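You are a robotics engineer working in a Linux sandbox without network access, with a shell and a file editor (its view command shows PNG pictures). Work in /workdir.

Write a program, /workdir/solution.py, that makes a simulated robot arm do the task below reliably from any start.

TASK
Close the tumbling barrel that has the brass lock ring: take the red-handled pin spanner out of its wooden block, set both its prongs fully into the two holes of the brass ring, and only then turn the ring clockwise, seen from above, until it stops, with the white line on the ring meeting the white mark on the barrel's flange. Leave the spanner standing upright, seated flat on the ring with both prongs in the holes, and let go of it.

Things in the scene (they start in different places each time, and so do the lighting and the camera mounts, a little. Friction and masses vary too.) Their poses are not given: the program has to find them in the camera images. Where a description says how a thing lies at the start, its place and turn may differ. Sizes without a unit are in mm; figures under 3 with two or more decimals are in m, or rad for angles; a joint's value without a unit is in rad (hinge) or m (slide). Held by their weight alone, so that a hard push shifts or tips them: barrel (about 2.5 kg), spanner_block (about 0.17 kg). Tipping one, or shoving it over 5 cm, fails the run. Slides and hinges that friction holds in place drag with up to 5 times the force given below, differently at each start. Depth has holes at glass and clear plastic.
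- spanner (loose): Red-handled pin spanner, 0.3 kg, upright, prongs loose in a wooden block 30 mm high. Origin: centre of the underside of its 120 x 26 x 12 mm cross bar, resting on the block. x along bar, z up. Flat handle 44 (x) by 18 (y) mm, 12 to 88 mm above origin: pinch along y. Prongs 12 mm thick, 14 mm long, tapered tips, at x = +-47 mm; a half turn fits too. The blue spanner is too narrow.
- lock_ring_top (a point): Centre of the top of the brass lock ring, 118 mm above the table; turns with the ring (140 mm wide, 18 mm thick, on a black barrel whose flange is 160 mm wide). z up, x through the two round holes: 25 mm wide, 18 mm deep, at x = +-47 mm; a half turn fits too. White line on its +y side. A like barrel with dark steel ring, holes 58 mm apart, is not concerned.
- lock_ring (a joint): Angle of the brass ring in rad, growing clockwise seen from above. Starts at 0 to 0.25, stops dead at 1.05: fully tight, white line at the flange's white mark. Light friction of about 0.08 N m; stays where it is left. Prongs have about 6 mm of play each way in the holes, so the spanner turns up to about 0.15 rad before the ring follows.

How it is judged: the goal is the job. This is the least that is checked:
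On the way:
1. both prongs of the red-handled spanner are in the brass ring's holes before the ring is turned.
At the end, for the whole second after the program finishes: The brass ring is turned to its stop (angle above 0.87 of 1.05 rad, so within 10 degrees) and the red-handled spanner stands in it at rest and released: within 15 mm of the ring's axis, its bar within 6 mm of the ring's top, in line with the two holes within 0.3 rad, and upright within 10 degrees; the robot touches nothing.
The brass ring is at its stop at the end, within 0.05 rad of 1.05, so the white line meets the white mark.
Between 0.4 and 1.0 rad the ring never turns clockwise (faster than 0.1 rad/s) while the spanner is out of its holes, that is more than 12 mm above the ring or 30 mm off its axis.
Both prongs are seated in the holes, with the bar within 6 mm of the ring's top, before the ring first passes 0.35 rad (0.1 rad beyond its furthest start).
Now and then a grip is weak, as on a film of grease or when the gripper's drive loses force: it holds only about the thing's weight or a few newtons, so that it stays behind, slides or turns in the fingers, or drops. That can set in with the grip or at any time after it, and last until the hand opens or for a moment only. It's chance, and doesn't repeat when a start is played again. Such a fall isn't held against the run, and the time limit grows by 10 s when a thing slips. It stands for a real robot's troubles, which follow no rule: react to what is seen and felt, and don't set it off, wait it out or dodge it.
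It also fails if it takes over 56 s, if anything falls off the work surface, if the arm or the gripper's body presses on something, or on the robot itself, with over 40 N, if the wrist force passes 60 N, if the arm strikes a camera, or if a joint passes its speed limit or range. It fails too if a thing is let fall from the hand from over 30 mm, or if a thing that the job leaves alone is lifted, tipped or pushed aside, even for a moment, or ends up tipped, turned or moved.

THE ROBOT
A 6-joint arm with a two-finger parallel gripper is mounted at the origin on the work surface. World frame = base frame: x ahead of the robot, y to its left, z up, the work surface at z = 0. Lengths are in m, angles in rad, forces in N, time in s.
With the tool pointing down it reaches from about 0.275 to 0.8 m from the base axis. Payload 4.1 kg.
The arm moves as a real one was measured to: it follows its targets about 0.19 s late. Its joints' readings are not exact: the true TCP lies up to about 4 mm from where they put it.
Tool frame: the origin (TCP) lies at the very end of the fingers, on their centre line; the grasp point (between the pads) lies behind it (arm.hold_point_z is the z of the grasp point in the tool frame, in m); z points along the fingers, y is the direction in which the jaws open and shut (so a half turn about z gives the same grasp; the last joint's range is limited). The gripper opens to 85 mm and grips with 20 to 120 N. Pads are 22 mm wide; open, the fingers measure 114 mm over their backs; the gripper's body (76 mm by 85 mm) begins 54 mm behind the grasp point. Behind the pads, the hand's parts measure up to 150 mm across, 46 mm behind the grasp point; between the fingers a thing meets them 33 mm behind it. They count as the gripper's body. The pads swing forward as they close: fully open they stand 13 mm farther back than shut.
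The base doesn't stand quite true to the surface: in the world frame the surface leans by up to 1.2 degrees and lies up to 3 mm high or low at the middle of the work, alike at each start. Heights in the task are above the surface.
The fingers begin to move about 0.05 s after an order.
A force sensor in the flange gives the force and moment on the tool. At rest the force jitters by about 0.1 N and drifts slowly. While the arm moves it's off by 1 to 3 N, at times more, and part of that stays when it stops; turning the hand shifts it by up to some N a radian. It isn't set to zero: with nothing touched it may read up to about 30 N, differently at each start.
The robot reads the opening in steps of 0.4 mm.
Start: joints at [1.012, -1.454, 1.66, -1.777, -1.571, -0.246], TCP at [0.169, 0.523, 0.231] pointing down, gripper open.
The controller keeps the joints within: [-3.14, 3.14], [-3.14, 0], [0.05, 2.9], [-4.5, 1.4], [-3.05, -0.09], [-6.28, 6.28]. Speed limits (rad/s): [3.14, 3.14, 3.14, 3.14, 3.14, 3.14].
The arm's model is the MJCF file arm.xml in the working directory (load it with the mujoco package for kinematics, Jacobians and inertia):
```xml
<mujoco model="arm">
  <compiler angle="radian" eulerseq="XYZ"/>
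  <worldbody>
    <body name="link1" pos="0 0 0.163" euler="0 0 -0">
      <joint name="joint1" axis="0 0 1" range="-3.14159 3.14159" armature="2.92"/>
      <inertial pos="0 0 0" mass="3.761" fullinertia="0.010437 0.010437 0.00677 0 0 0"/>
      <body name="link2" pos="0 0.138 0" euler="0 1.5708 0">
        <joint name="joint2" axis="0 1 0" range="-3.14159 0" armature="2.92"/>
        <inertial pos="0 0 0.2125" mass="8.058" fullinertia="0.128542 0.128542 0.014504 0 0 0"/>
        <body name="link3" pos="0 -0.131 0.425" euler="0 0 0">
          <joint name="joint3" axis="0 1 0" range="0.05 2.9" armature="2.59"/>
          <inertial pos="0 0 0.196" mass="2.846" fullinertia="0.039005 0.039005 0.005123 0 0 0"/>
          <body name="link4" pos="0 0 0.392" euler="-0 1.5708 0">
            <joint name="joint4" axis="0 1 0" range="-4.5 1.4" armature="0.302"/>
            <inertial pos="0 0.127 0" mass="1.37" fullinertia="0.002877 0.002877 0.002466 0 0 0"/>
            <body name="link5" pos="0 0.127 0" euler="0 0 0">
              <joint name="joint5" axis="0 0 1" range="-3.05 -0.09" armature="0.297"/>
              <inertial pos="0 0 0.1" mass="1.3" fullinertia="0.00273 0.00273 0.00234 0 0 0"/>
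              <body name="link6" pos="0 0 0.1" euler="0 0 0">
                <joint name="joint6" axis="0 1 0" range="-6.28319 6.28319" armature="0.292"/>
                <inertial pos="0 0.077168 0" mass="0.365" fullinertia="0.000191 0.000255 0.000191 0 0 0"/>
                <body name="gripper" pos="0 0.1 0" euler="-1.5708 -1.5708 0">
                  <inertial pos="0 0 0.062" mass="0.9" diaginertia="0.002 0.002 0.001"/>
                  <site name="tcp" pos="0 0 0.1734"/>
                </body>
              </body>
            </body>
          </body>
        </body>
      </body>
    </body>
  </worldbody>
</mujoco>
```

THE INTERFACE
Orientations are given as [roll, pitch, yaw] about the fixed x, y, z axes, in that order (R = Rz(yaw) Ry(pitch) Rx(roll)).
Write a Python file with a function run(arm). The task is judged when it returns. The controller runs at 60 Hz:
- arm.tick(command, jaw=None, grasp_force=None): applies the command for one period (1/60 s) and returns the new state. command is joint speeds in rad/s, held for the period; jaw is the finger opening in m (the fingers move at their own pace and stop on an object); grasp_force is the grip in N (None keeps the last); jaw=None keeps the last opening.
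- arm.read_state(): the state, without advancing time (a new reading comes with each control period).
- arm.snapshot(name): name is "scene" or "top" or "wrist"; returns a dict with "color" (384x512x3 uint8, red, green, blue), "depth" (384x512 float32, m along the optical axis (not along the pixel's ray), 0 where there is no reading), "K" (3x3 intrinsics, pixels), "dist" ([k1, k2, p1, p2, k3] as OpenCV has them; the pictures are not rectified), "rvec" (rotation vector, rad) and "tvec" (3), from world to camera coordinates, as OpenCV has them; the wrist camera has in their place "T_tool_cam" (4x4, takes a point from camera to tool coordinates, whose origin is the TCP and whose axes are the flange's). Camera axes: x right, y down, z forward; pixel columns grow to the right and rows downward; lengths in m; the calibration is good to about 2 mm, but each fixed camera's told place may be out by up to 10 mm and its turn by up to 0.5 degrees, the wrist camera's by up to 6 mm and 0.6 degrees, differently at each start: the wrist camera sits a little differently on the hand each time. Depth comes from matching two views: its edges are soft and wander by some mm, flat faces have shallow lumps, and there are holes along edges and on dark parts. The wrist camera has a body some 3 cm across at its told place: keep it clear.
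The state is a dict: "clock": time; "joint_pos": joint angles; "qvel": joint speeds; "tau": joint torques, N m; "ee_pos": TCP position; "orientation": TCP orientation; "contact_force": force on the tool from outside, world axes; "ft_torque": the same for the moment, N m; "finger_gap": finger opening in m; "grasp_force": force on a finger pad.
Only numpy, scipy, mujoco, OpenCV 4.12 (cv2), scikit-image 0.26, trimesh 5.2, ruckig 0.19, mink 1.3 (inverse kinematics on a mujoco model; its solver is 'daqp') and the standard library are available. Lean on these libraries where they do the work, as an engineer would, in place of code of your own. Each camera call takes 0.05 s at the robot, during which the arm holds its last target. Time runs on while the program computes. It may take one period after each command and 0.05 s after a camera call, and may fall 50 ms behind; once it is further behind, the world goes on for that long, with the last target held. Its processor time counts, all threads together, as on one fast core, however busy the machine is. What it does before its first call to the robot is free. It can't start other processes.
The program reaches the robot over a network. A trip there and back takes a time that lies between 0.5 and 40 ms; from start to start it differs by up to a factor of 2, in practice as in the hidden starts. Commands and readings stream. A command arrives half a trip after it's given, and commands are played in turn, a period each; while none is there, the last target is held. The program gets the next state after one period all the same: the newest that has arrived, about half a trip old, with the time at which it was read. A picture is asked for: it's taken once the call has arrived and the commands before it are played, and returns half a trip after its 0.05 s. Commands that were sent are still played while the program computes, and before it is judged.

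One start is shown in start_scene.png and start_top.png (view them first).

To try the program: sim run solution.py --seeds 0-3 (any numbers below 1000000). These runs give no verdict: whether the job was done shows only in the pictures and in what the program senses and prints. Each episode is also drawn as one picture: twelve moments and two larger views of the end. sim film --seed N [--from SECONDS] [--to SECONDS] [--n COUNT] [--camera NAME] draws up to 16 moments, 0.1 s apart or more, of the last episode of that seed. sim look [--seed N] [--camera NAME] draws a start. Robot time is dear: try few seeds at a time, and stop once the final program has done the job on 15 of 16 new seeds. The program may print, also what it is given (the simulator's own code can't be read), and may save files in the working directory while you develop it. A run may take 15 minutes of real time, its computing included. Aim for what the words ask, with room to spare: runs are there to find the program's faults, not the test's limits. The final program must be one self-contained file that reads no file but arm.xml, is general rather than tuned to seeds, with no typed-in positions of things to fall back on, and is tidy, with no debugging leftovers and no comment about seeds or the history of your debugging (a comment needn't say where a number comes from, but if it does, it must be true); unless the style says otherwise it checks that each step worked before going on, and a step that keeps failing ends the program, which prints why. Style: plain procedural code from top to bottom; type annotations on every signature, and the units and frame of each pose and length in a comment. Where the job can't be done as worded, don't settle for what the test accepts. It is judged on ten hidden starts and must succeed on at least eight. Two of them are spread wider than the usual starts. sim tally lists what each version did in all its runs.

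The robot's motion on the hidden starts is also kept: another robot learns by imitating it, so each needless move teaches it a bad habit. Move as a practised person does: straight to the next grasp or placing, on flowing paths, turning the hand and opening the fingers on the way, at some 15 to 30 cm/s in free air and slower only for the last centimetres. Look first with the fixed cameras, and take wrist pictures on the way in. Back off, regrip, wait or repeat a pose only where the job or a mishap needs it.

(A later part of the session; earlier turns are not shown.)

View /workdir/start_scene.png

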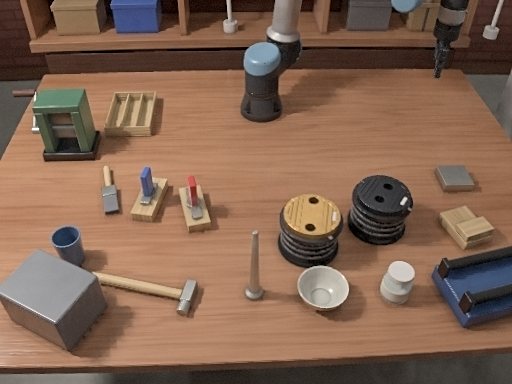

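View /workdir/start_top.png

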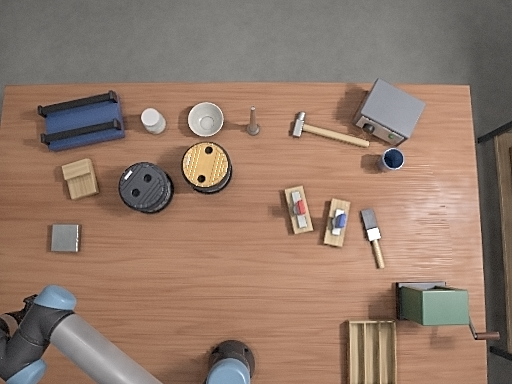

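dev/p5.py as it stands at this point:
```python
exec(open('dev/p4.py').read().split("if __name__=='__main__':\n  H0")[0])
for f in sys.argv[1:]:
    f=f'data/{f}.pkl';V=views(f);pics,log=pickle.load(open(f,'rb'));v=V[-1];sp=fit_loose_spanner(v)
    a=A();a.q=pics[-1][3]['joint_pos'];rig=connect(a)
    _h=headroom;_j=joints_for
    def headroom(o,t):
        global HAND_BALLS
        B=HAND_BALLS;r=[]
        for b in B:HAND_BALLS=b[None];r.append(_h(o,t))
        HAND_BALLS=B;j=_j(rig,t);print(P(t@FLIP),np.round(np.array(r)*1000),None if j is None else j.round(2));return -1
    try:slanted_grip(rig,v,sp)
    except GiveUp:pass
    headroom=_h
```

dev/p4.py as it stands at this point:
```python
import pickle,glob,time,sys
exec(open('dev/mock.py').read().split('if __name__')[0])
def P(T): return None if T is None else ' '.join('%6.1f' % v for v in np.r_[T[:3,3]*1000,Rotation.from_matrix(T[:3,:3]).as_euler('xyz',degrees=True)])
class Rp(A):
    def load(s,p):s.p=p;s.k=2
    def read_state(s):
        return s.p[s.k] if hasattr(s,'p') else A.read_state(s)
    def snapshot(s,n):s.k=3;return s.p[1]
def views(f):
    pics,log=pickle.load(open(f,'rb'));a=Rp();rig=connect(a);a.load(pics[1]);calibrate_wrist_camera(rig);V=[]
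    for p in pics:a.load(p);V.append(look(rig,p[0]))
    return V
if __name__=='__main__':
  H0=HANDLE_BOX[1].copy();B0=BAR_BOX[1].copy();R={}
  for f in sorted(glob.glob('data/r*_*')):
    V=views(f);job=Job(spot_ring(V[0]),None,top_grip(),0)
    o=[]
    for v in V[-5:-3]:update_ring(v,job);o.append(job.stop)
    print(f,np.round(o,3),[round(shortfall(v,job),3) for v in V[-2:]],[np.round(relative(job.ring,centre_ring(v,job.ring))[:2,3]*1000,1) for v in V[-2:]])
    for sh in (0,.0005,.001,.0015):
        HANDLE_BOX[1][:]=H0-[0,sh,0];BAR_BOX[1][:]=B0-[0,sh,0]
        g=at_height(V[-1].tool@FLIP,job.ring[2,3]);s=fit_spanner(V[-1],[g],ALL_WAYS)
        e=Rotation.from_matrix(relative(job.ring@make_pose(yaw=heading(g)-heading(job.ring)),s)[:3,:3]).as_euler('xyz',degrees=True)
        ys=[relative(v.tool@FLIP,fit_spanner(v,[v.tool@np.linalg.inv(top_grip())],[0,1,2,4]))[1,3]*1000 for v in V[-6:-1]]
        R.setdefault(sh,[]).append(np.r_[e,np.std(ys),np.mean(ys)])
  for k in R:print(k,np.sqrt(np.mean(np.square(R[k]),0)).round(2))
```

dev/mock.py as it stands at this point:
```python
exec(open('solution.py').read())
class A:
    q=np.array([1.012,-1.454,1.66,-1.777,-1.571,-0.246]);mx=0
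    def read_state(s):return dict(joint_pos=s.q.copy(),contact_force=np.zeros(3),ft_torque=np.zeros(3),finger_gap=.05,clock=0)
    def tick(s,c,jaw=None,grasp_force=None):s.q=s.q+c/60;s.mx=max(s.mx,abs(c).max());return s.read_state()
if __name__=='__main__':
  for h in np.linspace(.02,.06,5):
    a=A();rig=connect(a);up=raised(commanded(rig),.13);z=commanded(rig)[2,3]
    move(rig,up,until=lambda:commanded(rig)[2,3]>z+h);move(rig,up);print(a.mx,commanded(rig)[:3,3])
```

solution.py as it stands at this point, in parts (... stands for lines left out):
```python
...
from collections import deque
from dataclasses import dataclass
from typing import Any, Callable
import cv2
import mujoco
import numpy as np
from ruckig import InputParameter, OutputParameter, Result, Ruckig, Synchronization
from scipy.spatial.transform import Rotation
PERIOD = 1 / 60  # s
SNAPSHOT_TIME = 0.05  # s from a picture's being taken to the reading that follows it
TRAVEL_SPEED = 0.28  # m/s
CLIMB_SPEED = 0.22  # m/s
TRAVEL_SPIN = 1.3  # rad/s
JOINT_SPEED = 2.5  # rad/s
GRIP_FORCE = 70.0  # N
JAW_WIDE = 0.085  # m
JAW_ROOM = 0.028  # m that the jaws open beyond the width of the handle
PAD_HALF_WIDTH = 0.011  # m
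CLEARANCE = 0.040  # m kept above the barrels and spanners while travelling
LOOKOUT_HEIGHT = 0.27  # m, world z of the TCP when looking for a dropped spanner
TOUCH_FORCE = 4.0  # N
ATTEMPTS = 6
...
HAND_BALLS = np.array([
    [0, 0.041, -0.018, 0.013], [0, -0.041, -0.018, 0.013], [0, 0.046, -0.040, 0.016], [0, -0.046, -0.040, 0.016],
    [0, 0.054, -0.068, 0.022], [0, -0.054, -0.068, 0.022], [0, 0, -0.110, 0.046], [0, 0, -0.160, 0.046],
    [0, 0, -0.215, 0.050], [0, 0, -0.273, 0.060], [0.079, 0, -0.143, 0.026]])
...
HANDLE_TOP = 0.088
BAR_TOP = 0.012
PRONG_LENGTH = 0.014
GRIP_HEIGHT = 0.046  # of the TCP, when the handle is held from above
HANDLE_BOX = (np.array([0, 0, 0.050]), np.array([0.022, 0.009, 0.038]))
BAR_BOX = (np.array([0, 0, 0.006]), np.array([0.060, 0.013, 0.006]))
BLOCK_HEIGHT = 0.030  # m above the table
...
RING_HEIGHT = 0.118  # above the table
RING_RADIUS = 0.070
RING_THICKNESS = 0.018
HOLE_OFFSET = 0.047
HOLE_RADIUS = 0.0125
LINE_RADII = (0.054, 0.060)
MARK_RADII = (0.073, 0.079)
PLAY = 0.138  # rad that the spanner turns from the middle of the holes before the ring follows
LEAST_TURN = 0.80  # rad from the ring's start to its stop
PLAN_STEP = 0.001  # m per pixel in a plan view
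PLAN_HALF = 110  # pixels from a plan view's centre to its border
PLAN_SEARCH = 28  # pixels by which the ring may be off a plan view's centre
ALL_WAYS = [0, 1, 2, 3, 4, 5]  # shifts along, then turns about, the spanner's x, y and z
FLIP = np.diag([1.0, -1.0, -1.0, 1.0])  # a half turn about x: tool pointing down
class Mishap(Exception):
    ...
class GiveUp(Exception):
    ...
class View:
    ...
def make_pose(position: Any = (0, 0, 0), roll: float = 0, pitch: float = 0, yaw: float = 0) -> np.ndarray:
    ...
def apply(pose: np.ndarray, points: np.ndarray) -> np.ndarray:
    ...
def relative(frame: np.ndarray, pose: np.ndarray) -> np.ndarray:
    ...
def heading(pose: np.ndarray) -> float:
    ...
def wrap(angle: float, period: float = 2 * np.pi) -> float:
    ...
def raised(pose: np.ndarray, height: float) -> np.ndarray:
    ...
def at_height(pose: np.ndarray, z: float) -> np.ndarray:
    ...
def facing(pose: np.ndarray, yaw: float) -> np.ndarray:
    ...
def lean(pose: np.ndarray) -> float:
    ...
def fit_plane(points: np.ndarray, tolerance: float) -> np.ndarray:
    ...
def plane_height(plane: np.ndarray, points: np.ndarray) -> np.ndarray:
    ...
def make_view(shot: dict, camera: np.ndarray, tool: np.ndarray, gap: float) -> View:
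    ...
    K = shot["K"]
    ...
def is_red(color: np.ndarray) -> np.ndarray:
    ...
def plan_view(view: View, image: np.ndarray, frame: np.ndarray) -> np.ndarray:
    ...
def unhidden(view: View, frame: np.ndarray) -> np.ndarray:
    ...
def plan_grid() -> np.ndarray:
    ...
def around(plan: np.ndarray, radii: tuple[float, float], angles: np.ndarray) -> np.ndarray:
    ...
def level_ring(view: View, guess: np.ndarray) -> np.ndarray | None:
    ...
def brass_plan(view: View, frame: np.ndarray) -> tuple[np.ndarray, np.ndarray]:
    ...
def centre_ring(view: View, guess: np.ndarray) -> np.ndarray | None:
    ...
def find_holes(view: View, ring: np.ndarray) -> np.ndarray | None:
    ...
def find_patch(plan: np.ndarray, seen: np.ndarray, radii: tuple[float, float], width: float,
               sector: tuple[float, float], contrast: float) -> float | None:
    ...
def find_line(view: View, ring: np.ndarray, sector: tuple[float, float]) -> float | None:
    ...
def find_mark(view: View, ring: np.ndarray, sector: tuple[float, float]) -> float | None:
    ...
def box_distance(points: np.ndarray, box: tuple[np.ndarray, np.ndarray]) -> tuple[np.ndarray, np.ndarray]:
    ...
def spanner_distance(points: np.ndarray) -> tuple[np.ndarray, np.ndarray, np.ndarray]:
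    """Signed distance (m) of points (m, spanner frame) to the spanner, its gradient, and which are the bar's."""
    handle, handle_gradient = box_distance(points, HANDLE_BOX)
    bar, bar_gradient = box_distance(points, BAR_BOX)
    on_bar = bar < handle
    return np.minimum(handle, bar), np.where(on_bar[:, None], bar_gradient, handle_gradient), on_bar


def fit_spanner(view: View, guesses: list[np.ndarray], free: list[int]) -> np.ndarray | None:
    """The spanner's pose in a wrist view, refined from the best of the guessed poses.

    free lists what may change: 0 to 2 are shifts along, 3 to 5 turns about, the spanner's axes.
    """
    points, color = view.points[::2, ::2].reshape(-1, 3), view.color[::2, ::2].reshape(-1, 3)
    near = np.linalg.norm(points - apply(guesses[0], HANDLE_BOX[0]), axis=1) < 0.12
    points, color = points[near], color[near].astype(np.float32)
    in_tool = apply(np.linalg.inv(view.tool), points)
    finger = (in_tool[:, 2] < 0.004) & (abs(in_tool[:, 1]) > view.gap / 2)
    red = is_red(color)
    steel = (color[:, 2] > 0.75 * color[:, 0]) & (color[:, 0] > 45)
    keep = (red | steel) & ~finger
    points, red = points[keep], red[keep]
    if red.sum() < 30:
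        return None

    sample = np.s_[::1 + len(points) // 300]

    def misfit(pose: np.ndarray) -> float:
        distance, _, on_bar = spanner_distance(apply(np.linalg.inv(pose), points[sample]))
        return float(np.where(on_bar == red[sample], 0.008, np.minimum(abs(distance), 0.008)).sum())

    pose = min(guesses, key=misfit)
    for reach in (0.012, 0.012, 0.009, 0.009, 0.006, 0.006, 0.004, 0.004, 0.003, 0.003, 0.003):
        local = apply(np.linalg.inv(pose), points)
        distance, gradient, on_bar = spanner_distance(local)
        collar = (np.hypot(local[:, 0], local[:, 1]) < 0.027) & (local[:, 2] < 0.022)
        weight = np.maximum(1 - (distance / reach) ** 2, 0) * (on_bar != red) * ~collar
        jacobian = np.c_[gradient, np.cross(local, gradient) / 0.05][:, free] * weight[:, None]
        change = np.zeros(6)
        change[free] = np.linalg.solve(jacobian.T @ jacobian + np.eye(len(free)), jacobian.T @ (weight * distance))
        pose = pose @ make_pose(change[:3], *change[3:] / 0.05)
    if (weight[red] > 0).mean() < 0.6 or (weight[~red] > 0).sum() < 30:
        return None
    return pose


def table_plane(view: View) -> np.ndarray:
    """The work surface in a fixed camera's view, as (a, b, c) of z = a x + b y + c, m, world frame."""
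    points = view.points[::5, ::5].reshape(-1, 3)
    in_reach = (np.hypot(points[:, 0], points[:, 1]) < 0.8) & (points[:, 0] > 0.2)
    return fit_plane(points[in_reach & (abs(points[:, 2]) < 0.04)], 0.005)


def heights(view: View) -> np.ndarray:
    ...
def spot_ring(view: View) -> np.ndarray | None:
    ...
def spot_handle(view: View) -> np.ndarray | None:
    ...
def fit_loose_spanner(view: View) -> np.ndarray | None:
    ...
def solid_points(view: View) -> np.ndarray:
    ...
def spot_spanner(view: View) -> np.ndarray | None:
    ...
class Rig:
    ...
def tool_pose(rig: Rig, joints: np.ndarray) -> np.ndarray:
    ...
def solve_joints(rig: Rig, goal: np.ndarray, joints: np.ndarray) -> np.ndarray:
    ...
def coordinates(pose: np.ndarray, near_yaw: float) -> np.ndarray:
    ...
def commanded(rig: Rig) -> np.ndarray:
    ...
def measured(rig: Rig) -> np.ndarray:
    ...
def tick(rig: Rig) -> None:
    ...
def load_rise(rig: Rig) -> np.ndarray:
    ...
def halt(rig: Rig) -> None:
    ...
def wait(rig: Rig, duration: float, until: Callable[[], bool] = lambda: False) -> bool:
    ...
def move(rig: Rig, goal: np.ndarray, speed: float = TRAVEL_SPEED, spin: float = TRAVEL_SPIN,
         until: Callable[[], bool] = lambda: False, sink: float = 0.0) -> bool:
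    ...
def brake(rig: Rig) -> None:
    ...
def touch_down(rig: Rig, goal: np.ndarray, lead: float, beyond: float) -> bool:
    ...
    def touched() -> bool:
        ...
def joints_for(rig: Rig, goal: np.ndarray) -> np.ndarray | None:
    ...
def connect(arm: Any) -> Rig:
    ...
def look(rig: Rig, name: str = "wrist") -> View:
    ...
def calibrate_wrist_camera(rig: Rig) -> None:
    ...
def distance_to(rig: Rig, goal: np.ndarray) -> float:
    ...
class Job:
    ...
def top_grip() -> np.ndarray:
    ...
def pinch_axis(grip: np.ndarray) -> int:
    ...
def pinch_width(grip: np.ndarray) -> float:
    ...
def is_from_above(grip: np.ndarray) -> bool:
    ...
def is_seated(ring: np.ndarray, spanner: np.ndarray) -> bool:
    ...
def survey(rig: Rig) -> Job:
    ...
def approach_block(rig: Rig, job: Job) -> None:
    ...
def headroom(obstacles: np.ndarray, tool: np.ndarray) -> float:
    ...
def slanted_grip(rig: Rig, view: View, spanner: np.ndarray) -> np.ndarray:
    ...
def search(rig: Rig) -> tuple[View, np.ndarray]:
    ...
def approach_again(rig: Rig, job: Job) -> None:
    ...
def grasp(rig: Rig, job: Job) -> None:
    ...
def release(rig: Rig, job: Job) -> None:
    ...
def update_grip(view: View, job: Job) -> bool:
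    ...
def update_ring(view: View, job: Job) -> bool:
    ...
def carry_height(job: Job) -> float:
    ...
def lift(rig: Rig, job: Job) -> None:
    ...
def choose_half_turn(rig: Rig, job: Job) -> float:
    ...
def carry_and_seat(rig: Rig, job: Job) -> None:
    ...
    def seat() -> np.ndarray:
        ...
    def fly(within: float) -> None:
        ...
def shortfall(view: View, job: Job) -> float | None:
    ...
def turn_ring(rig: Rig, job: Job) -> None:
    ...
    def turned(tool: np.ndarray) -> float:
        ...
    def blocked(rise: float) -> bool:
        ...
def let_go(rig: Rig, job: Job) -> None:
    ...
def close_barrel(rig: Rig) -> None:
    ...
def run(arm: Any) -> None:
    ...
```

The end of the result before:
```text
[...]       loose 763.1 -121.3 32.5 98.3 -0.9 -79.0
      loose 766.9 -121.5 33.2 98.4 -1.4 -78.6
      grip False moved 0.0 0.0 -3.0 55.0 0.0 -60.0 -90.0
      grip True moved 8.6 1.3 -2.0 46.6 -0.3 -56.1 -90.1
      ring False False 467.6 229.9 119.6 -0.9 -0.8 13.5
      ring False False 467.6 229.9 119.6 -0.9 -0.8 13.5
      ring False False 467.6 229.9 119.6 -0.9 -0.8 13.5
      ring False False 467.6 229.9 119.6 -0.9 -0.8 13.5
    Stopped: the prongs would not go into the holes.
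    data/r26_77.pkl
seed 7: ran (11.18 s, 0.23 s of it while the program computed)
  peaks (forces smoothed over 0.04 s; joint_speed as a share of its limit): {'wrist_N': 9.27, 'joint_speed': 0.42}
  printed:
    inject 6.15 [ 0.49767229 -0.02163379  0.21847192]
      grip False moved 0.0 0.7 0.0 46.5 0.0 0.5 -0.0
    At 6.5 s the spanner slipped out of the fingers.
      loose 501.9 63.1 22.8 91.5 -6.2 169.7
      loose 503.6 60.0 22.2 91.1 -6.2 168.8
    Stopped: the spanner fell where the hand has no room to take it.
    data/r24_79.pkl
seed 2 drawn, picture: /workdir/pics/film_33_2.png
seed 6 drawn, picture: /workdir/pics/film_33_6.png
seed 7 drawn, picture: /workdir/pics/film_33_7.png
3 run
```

```bash
cd /workdir; python - <<'E'
import pickle,cv2,numpy as np
R=[]
for f,ix in(('r25_76',(-7,-6,-5,-4)),('r26_77',(-7,-6,-5,-4)),('r24_79',(-4,-3,-2,-1))):
    pics,log=pickle.load(open(f'data/{f}.pkl','rb'));R.append(np.hstack([pics[i][1]['color'][...,::-1] for i in ix]))
cv2.imwrite('m.png',np.vstack(R))
E
python dev/p5.py r24_79
```

View /workdir/m.png

View /workdir/pics/film_33_6.png

```text
 513.8  114.0   18.1    7.2   30.9   82.5 [ 14. -91.  30. -77.  47. -58. -26.  33.  88.  79.  -7.] [ 0.19 -1.06  1.76 -1.95 -2.03 -1.14]
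 515.9  124.8   17.9    7.2   30.9   82.5 [ 15. -93.  30. -77.  47. -59. -24.  41.  65.  75. -26.] [ 0.21 -1.05  1.74 -1.93 -2.02 -1.12]
 511.7  103.2   18.3    7.2   30.9   82.5 [ 14. -80.  29. -76.  47. -58. -26.  29. 151.  86.  74.] [ 0.18 -1.07  1.78 -1.97 -2.04 -1.15]
 513.8  114.0   18.1    7.9   38.8   83.8 [ 13. -93.  27. -81.  41. -64. -34.  34.  30.  51. -40.] [ 0.24 -1.    1.7  -1.85 -2.14 -1.05]
 515.9  124.8   17.9    7.9   38.8   83.8 [ 13. -95.  27. -81.  42. -64. -31.  96.  23.  51. -56.] [ 0.26 -0.99  1.68 -1.83 -2.13 -1.03]
 511.7  103.2   18.3    7.9   38.8   83.8 [ 13. -86.  26. -80.  41. -63. -37.  23.  44.  52.  54.] [ 0.23 -1.02  1.73 -1.87 -2.14 -1.07]
 513.8  114.0   18.1    6.7   23.0   81.5 [ 15. -89.  32. -74.  51. -54. -18.  40.  98. 134.  93.] [ 0.14 -1.11  1.81 -2.03 -1.92 -1.22]
 515.9  124.8   17.9    6.7   23.0   81.5 [ 16. -91.  33. -75.  51. -54. -19.  42. 164. 113.  15.] [ 0.16 -1.1   1.79 -2.02 -1.91 -1.2 ]
 511.7  103.2   18.3    6.7   23.0   81.5 [ 16. -75.  32. -71.  50. -54. -13.  39.  94. 149.  93.] [ 0.12 -1.12  1.83 -2.05 -1.92 -1.24]
 513.8  114.0   18.1    8.9   45.8   85.2 [ 11. -94.  24. -84.  36. -69. -42.  82.   2.  28. -68.] [ 0.28 -0.95  1.65 -1.75 -2.22 -0.96]
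 515.9  124.8   17.9    8.9   45.8   85.2 [ 12. -97.  24. -84.  36. -69. -34.   0.  -1.  28. -78.] [ 0.29 -0.94  1.63 -1.73 -2.22 -0.95]
 511.7  103.2   18.3    8.9   45.8   85.2 [ 12. -89.  24. -83.  36. -69. -45.  22.   8.  29. -49.] [ 0.26 -0.96  1.68 -1.77 -2.23 -0.98]
 513.8  114.0   18.1    6.4   15.0   80.5 [ 16. -86.  33. -72.  53. -51.  -5.  48. 103. 150. 110.] [ 0.08 -1.16  1.86 -2.1  -1.8  -1.29]
 515.9  124.8   17.9    6.4   15.0   80.5 [ 16. -90.  34. -73.  54. -51.  -9.  48. 103. 154. 109.] [ 0.1  -1.15  1.85 -2.09 -1.79 -1.27]
 511.7  103.2   18.3    6.4   15.0   80.5 [ 17. -71.  34. -67.  54. -51.   1.  52. 103. 149. 110.] [ 0.06 -1.17  1.88 -2.11 -1.8  -1.31]
 513.8  114.0   18.1   -7.2  -30.9  -97.5 [-91.  14. -77.  30. -58.  47. -26.  33.  88.  79. 155.] [ 0.19 -1.06  1.76 -1.95 -2.03  2.  ]
 515.9  124.8   17.9   -7.2  -30.9  -97.5 [-93.  15. -77.  30. -59.  47. -24.  41.  65.  75. 155.] [ 0.21 -1.05  1.74 -1.93 -2.02  2.02]
 511.7  103.2   18.3   -7.2  -30.9  -97.5 [-80.  14. -76.  29. -58.  47. -26.  29. 151.  86. 155.] [ 0.18 -1.07  1.78 -1.97 -2.04  1.99]
 513.8  114.0   18.1   -7.9  -38.8  -96.2 [-93.  13. -81.  27. -64.  41. -34.  34.  30.  51. 152.] [ 0.24 -1.    1.7  -1.85 -2.14  2.09]
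 515.9  124.8   17.9   -7.9  -38.8  -96.2 [-95.  13. -81.  27. -64.  42. -31.  96.  23.  51. 150.] [ 0.26 -0.99  1.68 -1.83 -2.13  2.11]
 511.7  103.2   18.3   -7.9  -38.8  -96.2 [-86.  13. -80.  26. -63.  41. -37.  23.  44.  52. 153.] [ 0.23 -1.02  1.73 -1.87 -2.14  2.07]
 513.8  114.0   18.1   -6.7  -23.0  -98.5 [-89.  15. -74.  32. -54.  51. -18.  40.  98. 134. 154.] [ 0.14 -1.11  1.81 -2.03 -1.92  1.92]
 515.9  124.8   17.9   -6.7  -23.0  -98.5 [-91.  16. -75.  33. -54.  51. -19.  42. 164. 113. 154.] [ 0.16 -1.1   1.79 -2.02 -1.91  1.94]
 511.7  103.2   18.3   -6.7  -23.0  -98.5 [-75.  16. -71.  32. -54.  50. -13.  39.  94. 149. 153.] [ 0.12 -1.12  1.83 -2.05 -1.92  1.91]
 513.8  114.0   18.1   -8.9  -45.8  -94.8 [-94.  11. -84.  24. -69.  36. -42.  82.   2.  28. 146.] [ 0.28 -0.95  1.65 -1.75 -2.22  2.18]
 515.9  124.8   17.9   -8.9  -45.8  -94.8 [-97.  12. -84.  24. -69.  36. -34.   0.  -1.  28. 147.] [ 0.29 -0.94  1.63 -1.73 -2.22  2.19]
 511.7  103.2   18.3   -8.9  -45.8  -94.8 [-89.  12. -83.  24. -69.  36. -45.  22.   8.  29. 146.] [ 0.26 -0.96  1.68 -1.77 -2.23  2.16]
 513.8  114.0   18.1   -6.4  -15.0  -99.5 [-86.  16. -72.  33. -51.  53.  -5.  48. 103. 150. 150.] [ 0.08 -1.16  1.86 -2.1  -1.8   1.85]
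 515.9  124.8   17.9   -6.4  -15.0  -99.5 [-90.  16. -73.  34. -51.  54.  -9.  48. 103. 154. 149.] [ 0.1  -1.15  1.85 -2.09 -1.79  1.87]
 511.7  103.2   18.3   -6.4  -15.0  -99.5 [-71.  17. -67.  34. -51.  54.   1.  52. 103. 149. 154.] [ 0.06 -1.17  1.88 -2.11 -1.8   1.83]
```

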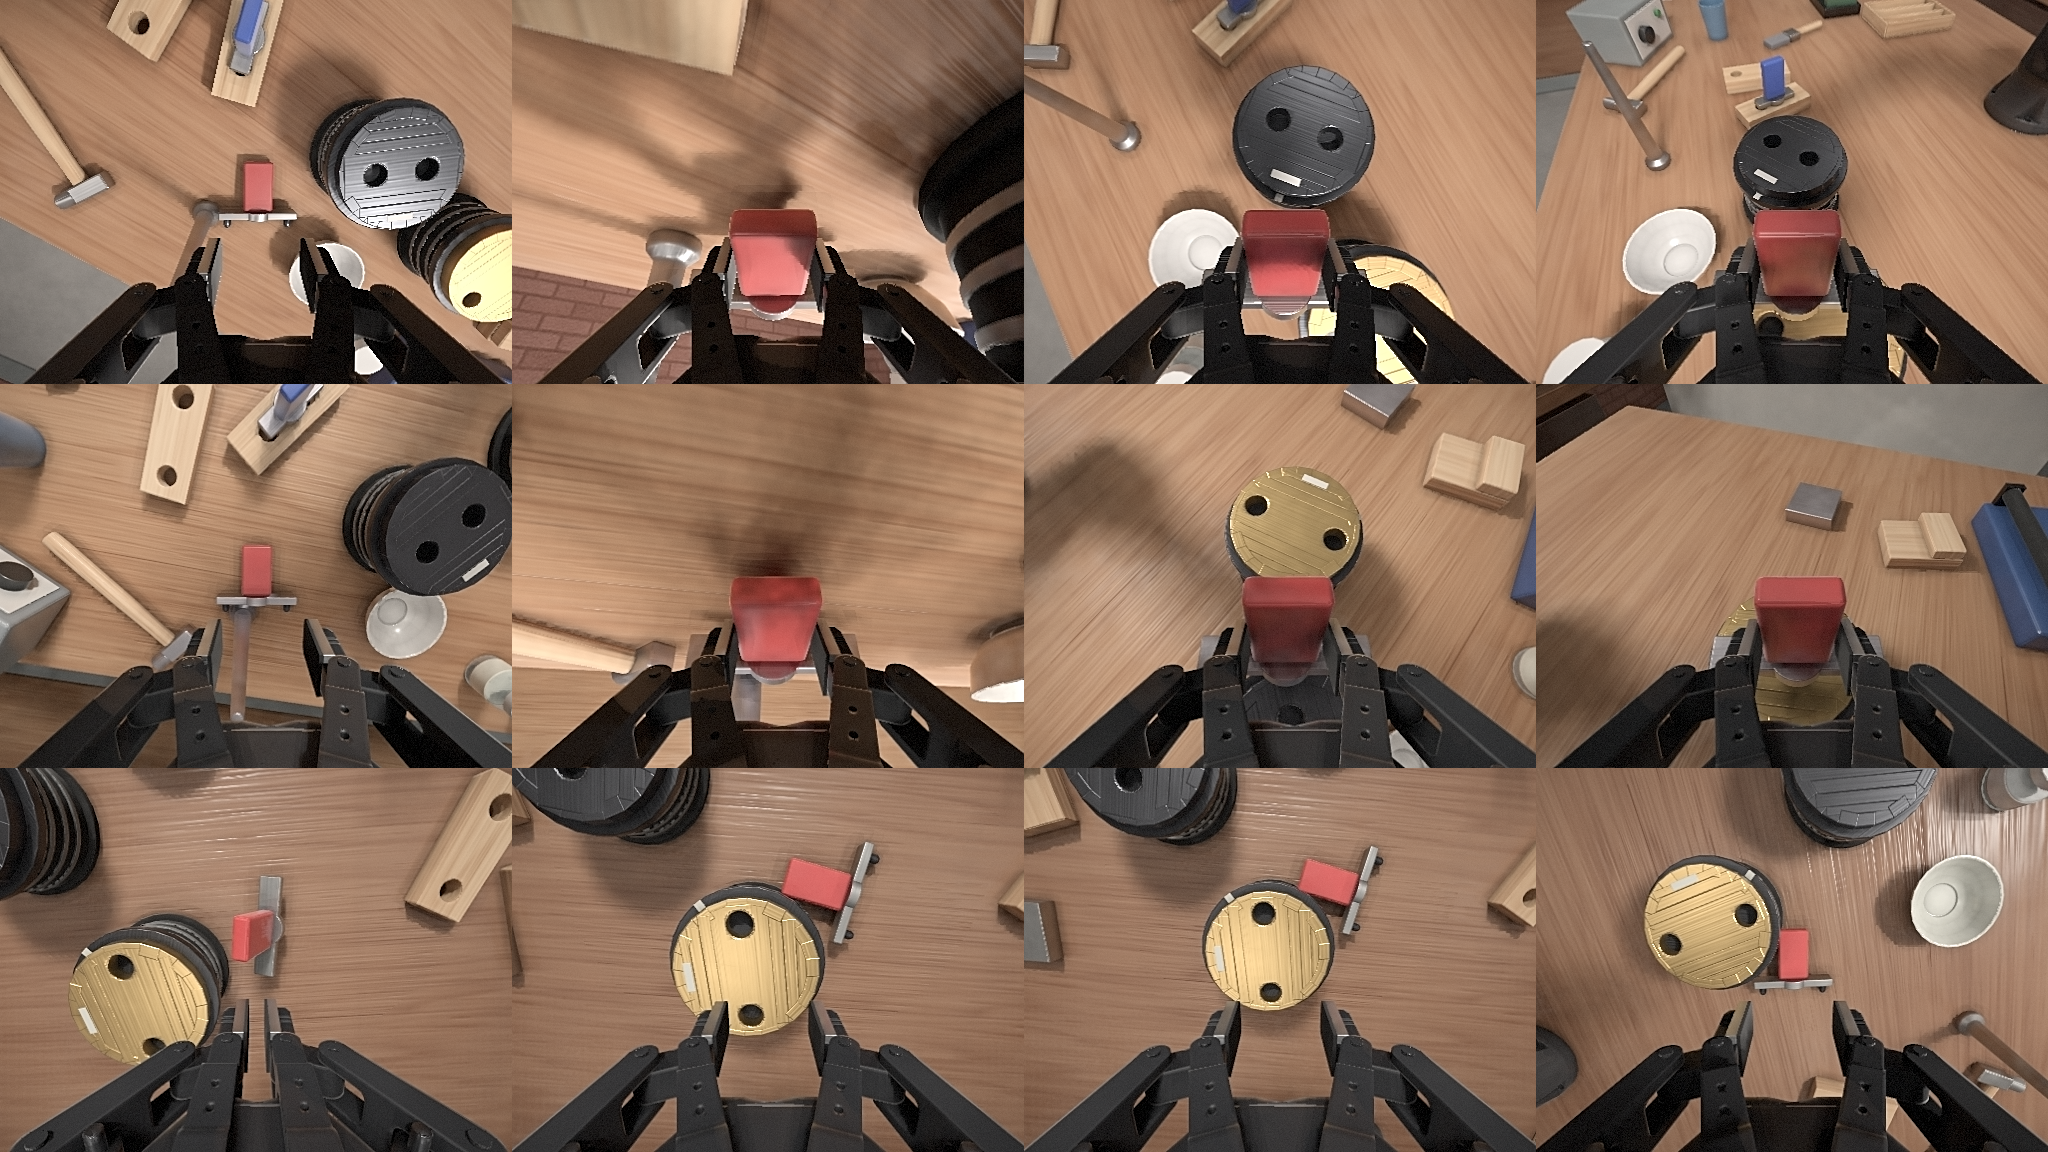

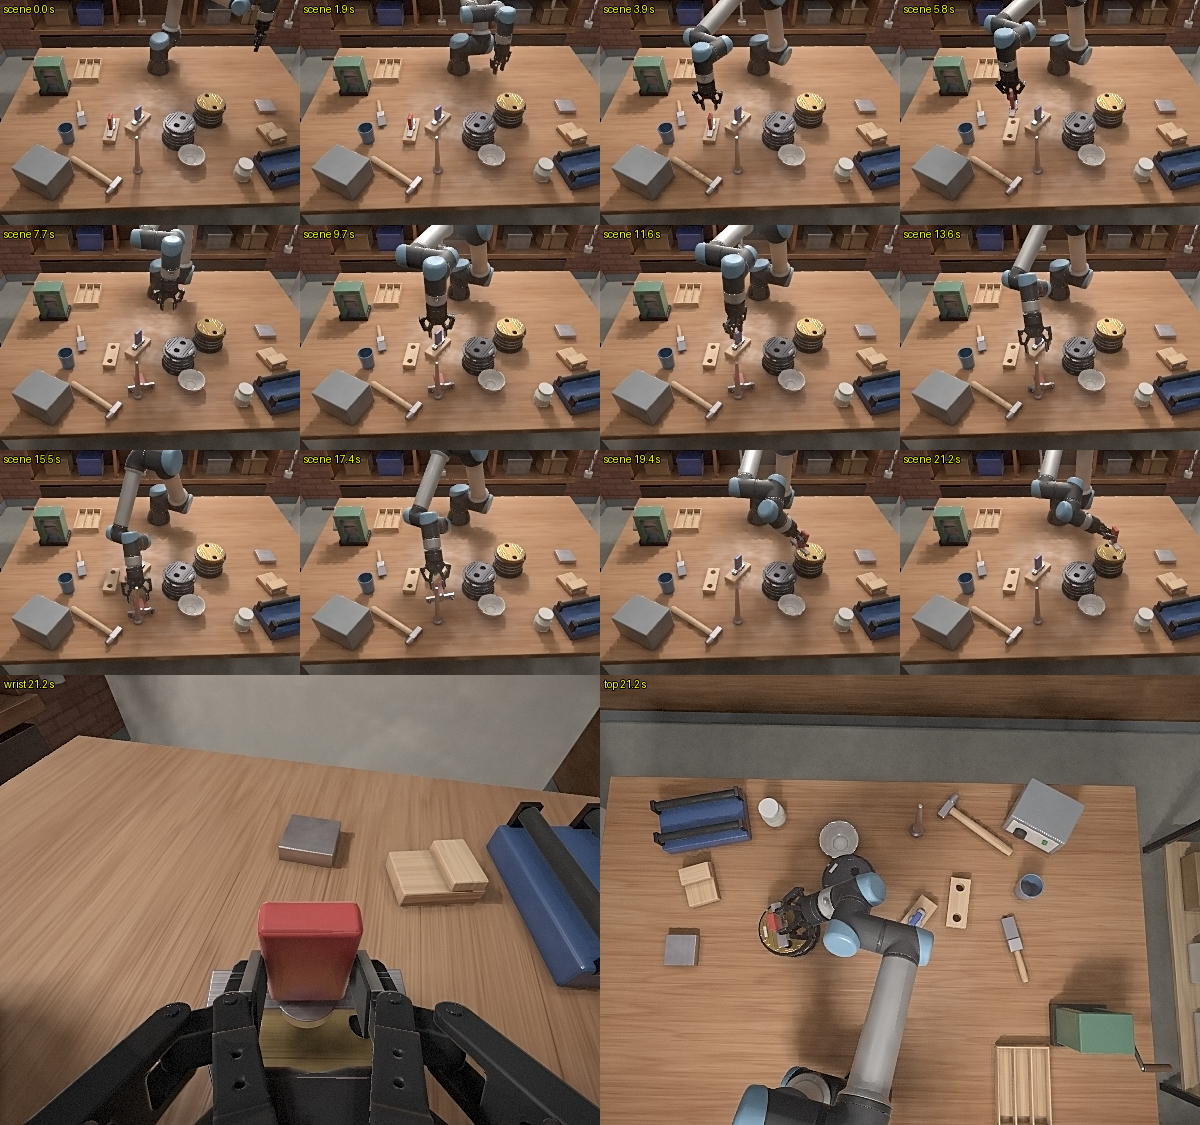

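```bash
cd /workdir; cat > dev/p6.py <<'E'
exec(open('dev/p4.py').read().split("if __name__=='__main__':\n  H0")[0].replace("open('solution.py').read()","open('solution.py').read()"))
src=open('solution.py').read();exec(src[src.index('def fit_spanner'):src.index('def table_plane')].replace("(weight[~red] > 0).sum() < 30","False"))
ims=[]
for f in ('r25_76','r26_77'):
    V=views(f'data/{f}.pkl')
    p=V[-4].points.reshape(-1,3);p=p[(p[:,0]>.7)&(p[:,2]>.13)&(p[:,2]<.3)]
    if len(p):print('tall',np.percentile(p[:,2],[50,90,99]),np.median(p,0))
    for v in V[-6:-3]:
        g=make_pose([0,-.003,.055],0,np.radians(-60),-np.pi/2)@FLIP
        job=Job(None,None,g,0);ok=update_grip(v,job);print(ok,P(job.grip@FLIP))
        T=relative(v.camera,v.tool@np.linalg.inv(job.grip));im=cv2.resize(v.color[...,::-1],None,fx=2,fy=2)
        for c,h in(HANDLE_BOX,BAR_BOX):
            S=np.array([[i,j,k] for i in(-1,1) for j in(-1,1) for k in(-1,1)]);q=apply(T,c+S*h)@v.K.T;q=(q[:,:2]/q[:,2:]*2+.5).astype(int)
            for i in range(8):
                for j in range(i):
                    if (S[i]!=S[j]).sum()==1:cv2.line(im,tuple(q[i]),tuple(q[j]),(0,255,0))
        ims.append(im[340:700,280:760])
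cv2.imwrite('m.png',np.vstack([np.hstack(ims[:3]),np.hstack(ims[3:])]))
for f in sorted(glob.glob('data/r*_*')):
    v=views(f)[0];h=heights(v);p=v.points[(h>.09)&(v.points[...,0]>.68)&(abs(v.points[...,1]+.05)<.15)];print(f,len(p) and np.median(p,0).round(3),len(p) and p[:,2].max())
E
python dev/p6.py
```

View /workdir/m.png

```text
tall [0.17138423 0.20900402 0.21952806] [ 0.7540761  -0.05262769  0.17138423]
True   -2.0   -4.8   53.2    2.0  -60.5  -91.6
True   -1.1   -4.9   53.4    1.9  -60.6  -91.6
True   -1.7   -5.0   53.5    2.0  -60.7  -91.5
True   -2.0   -1.7   46.3   -0.1  -55.3  -90.2
True    1.3   -2.0   46.6   -0.3  -56.1  -90.1
True    1.3   -2.2   46.6   -0.6  -56.5  -90.1
data/r12_38.pkl [ 0.79  -0.083  0.141] 0.18011747
data/r13_94.pkl [ 0.827 -0.075  0.112] 0.13708028
data/r14_79.pkl [ 0.816 -0.09   0.12 ] 0.1815739
data/r15_23.pkl [ 0.774 -0.054  0.129] 0.17907138
data/r16_14.pkl [0.708 0.038 0.113] 0.17018971
data/r17_9.pkl [ 0.788 -0.077  0.126] 0.17225654
data/r18_15.pkl [ 0.771 -0.065  0.119] 0.16628863
data/r19_12.pkl [ 0.78  -0.139  0.121] 0.17052281
data/r20_64.pkl [ 0.813 -0.118  0.12 ] 0.16260698
data/r21_67.pkl [ 0.788 -0.109  0.133] 0.19039308
data/r22_32.pkl [ 0.77  -0.062  0.114] 0.16498436
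data/r23_31.pkl [ 0.757 -0.058  0.145] 0.17532009
data/r24_79.pkl [ 0.771 -0.065  0.119] 0.16628863
data/r25_76.pkl [ 0.757 -0.058  0.145] 0.17532009
data/r26_77.pkl [ 0.78  -0.139  0.121] 0.17052281
```

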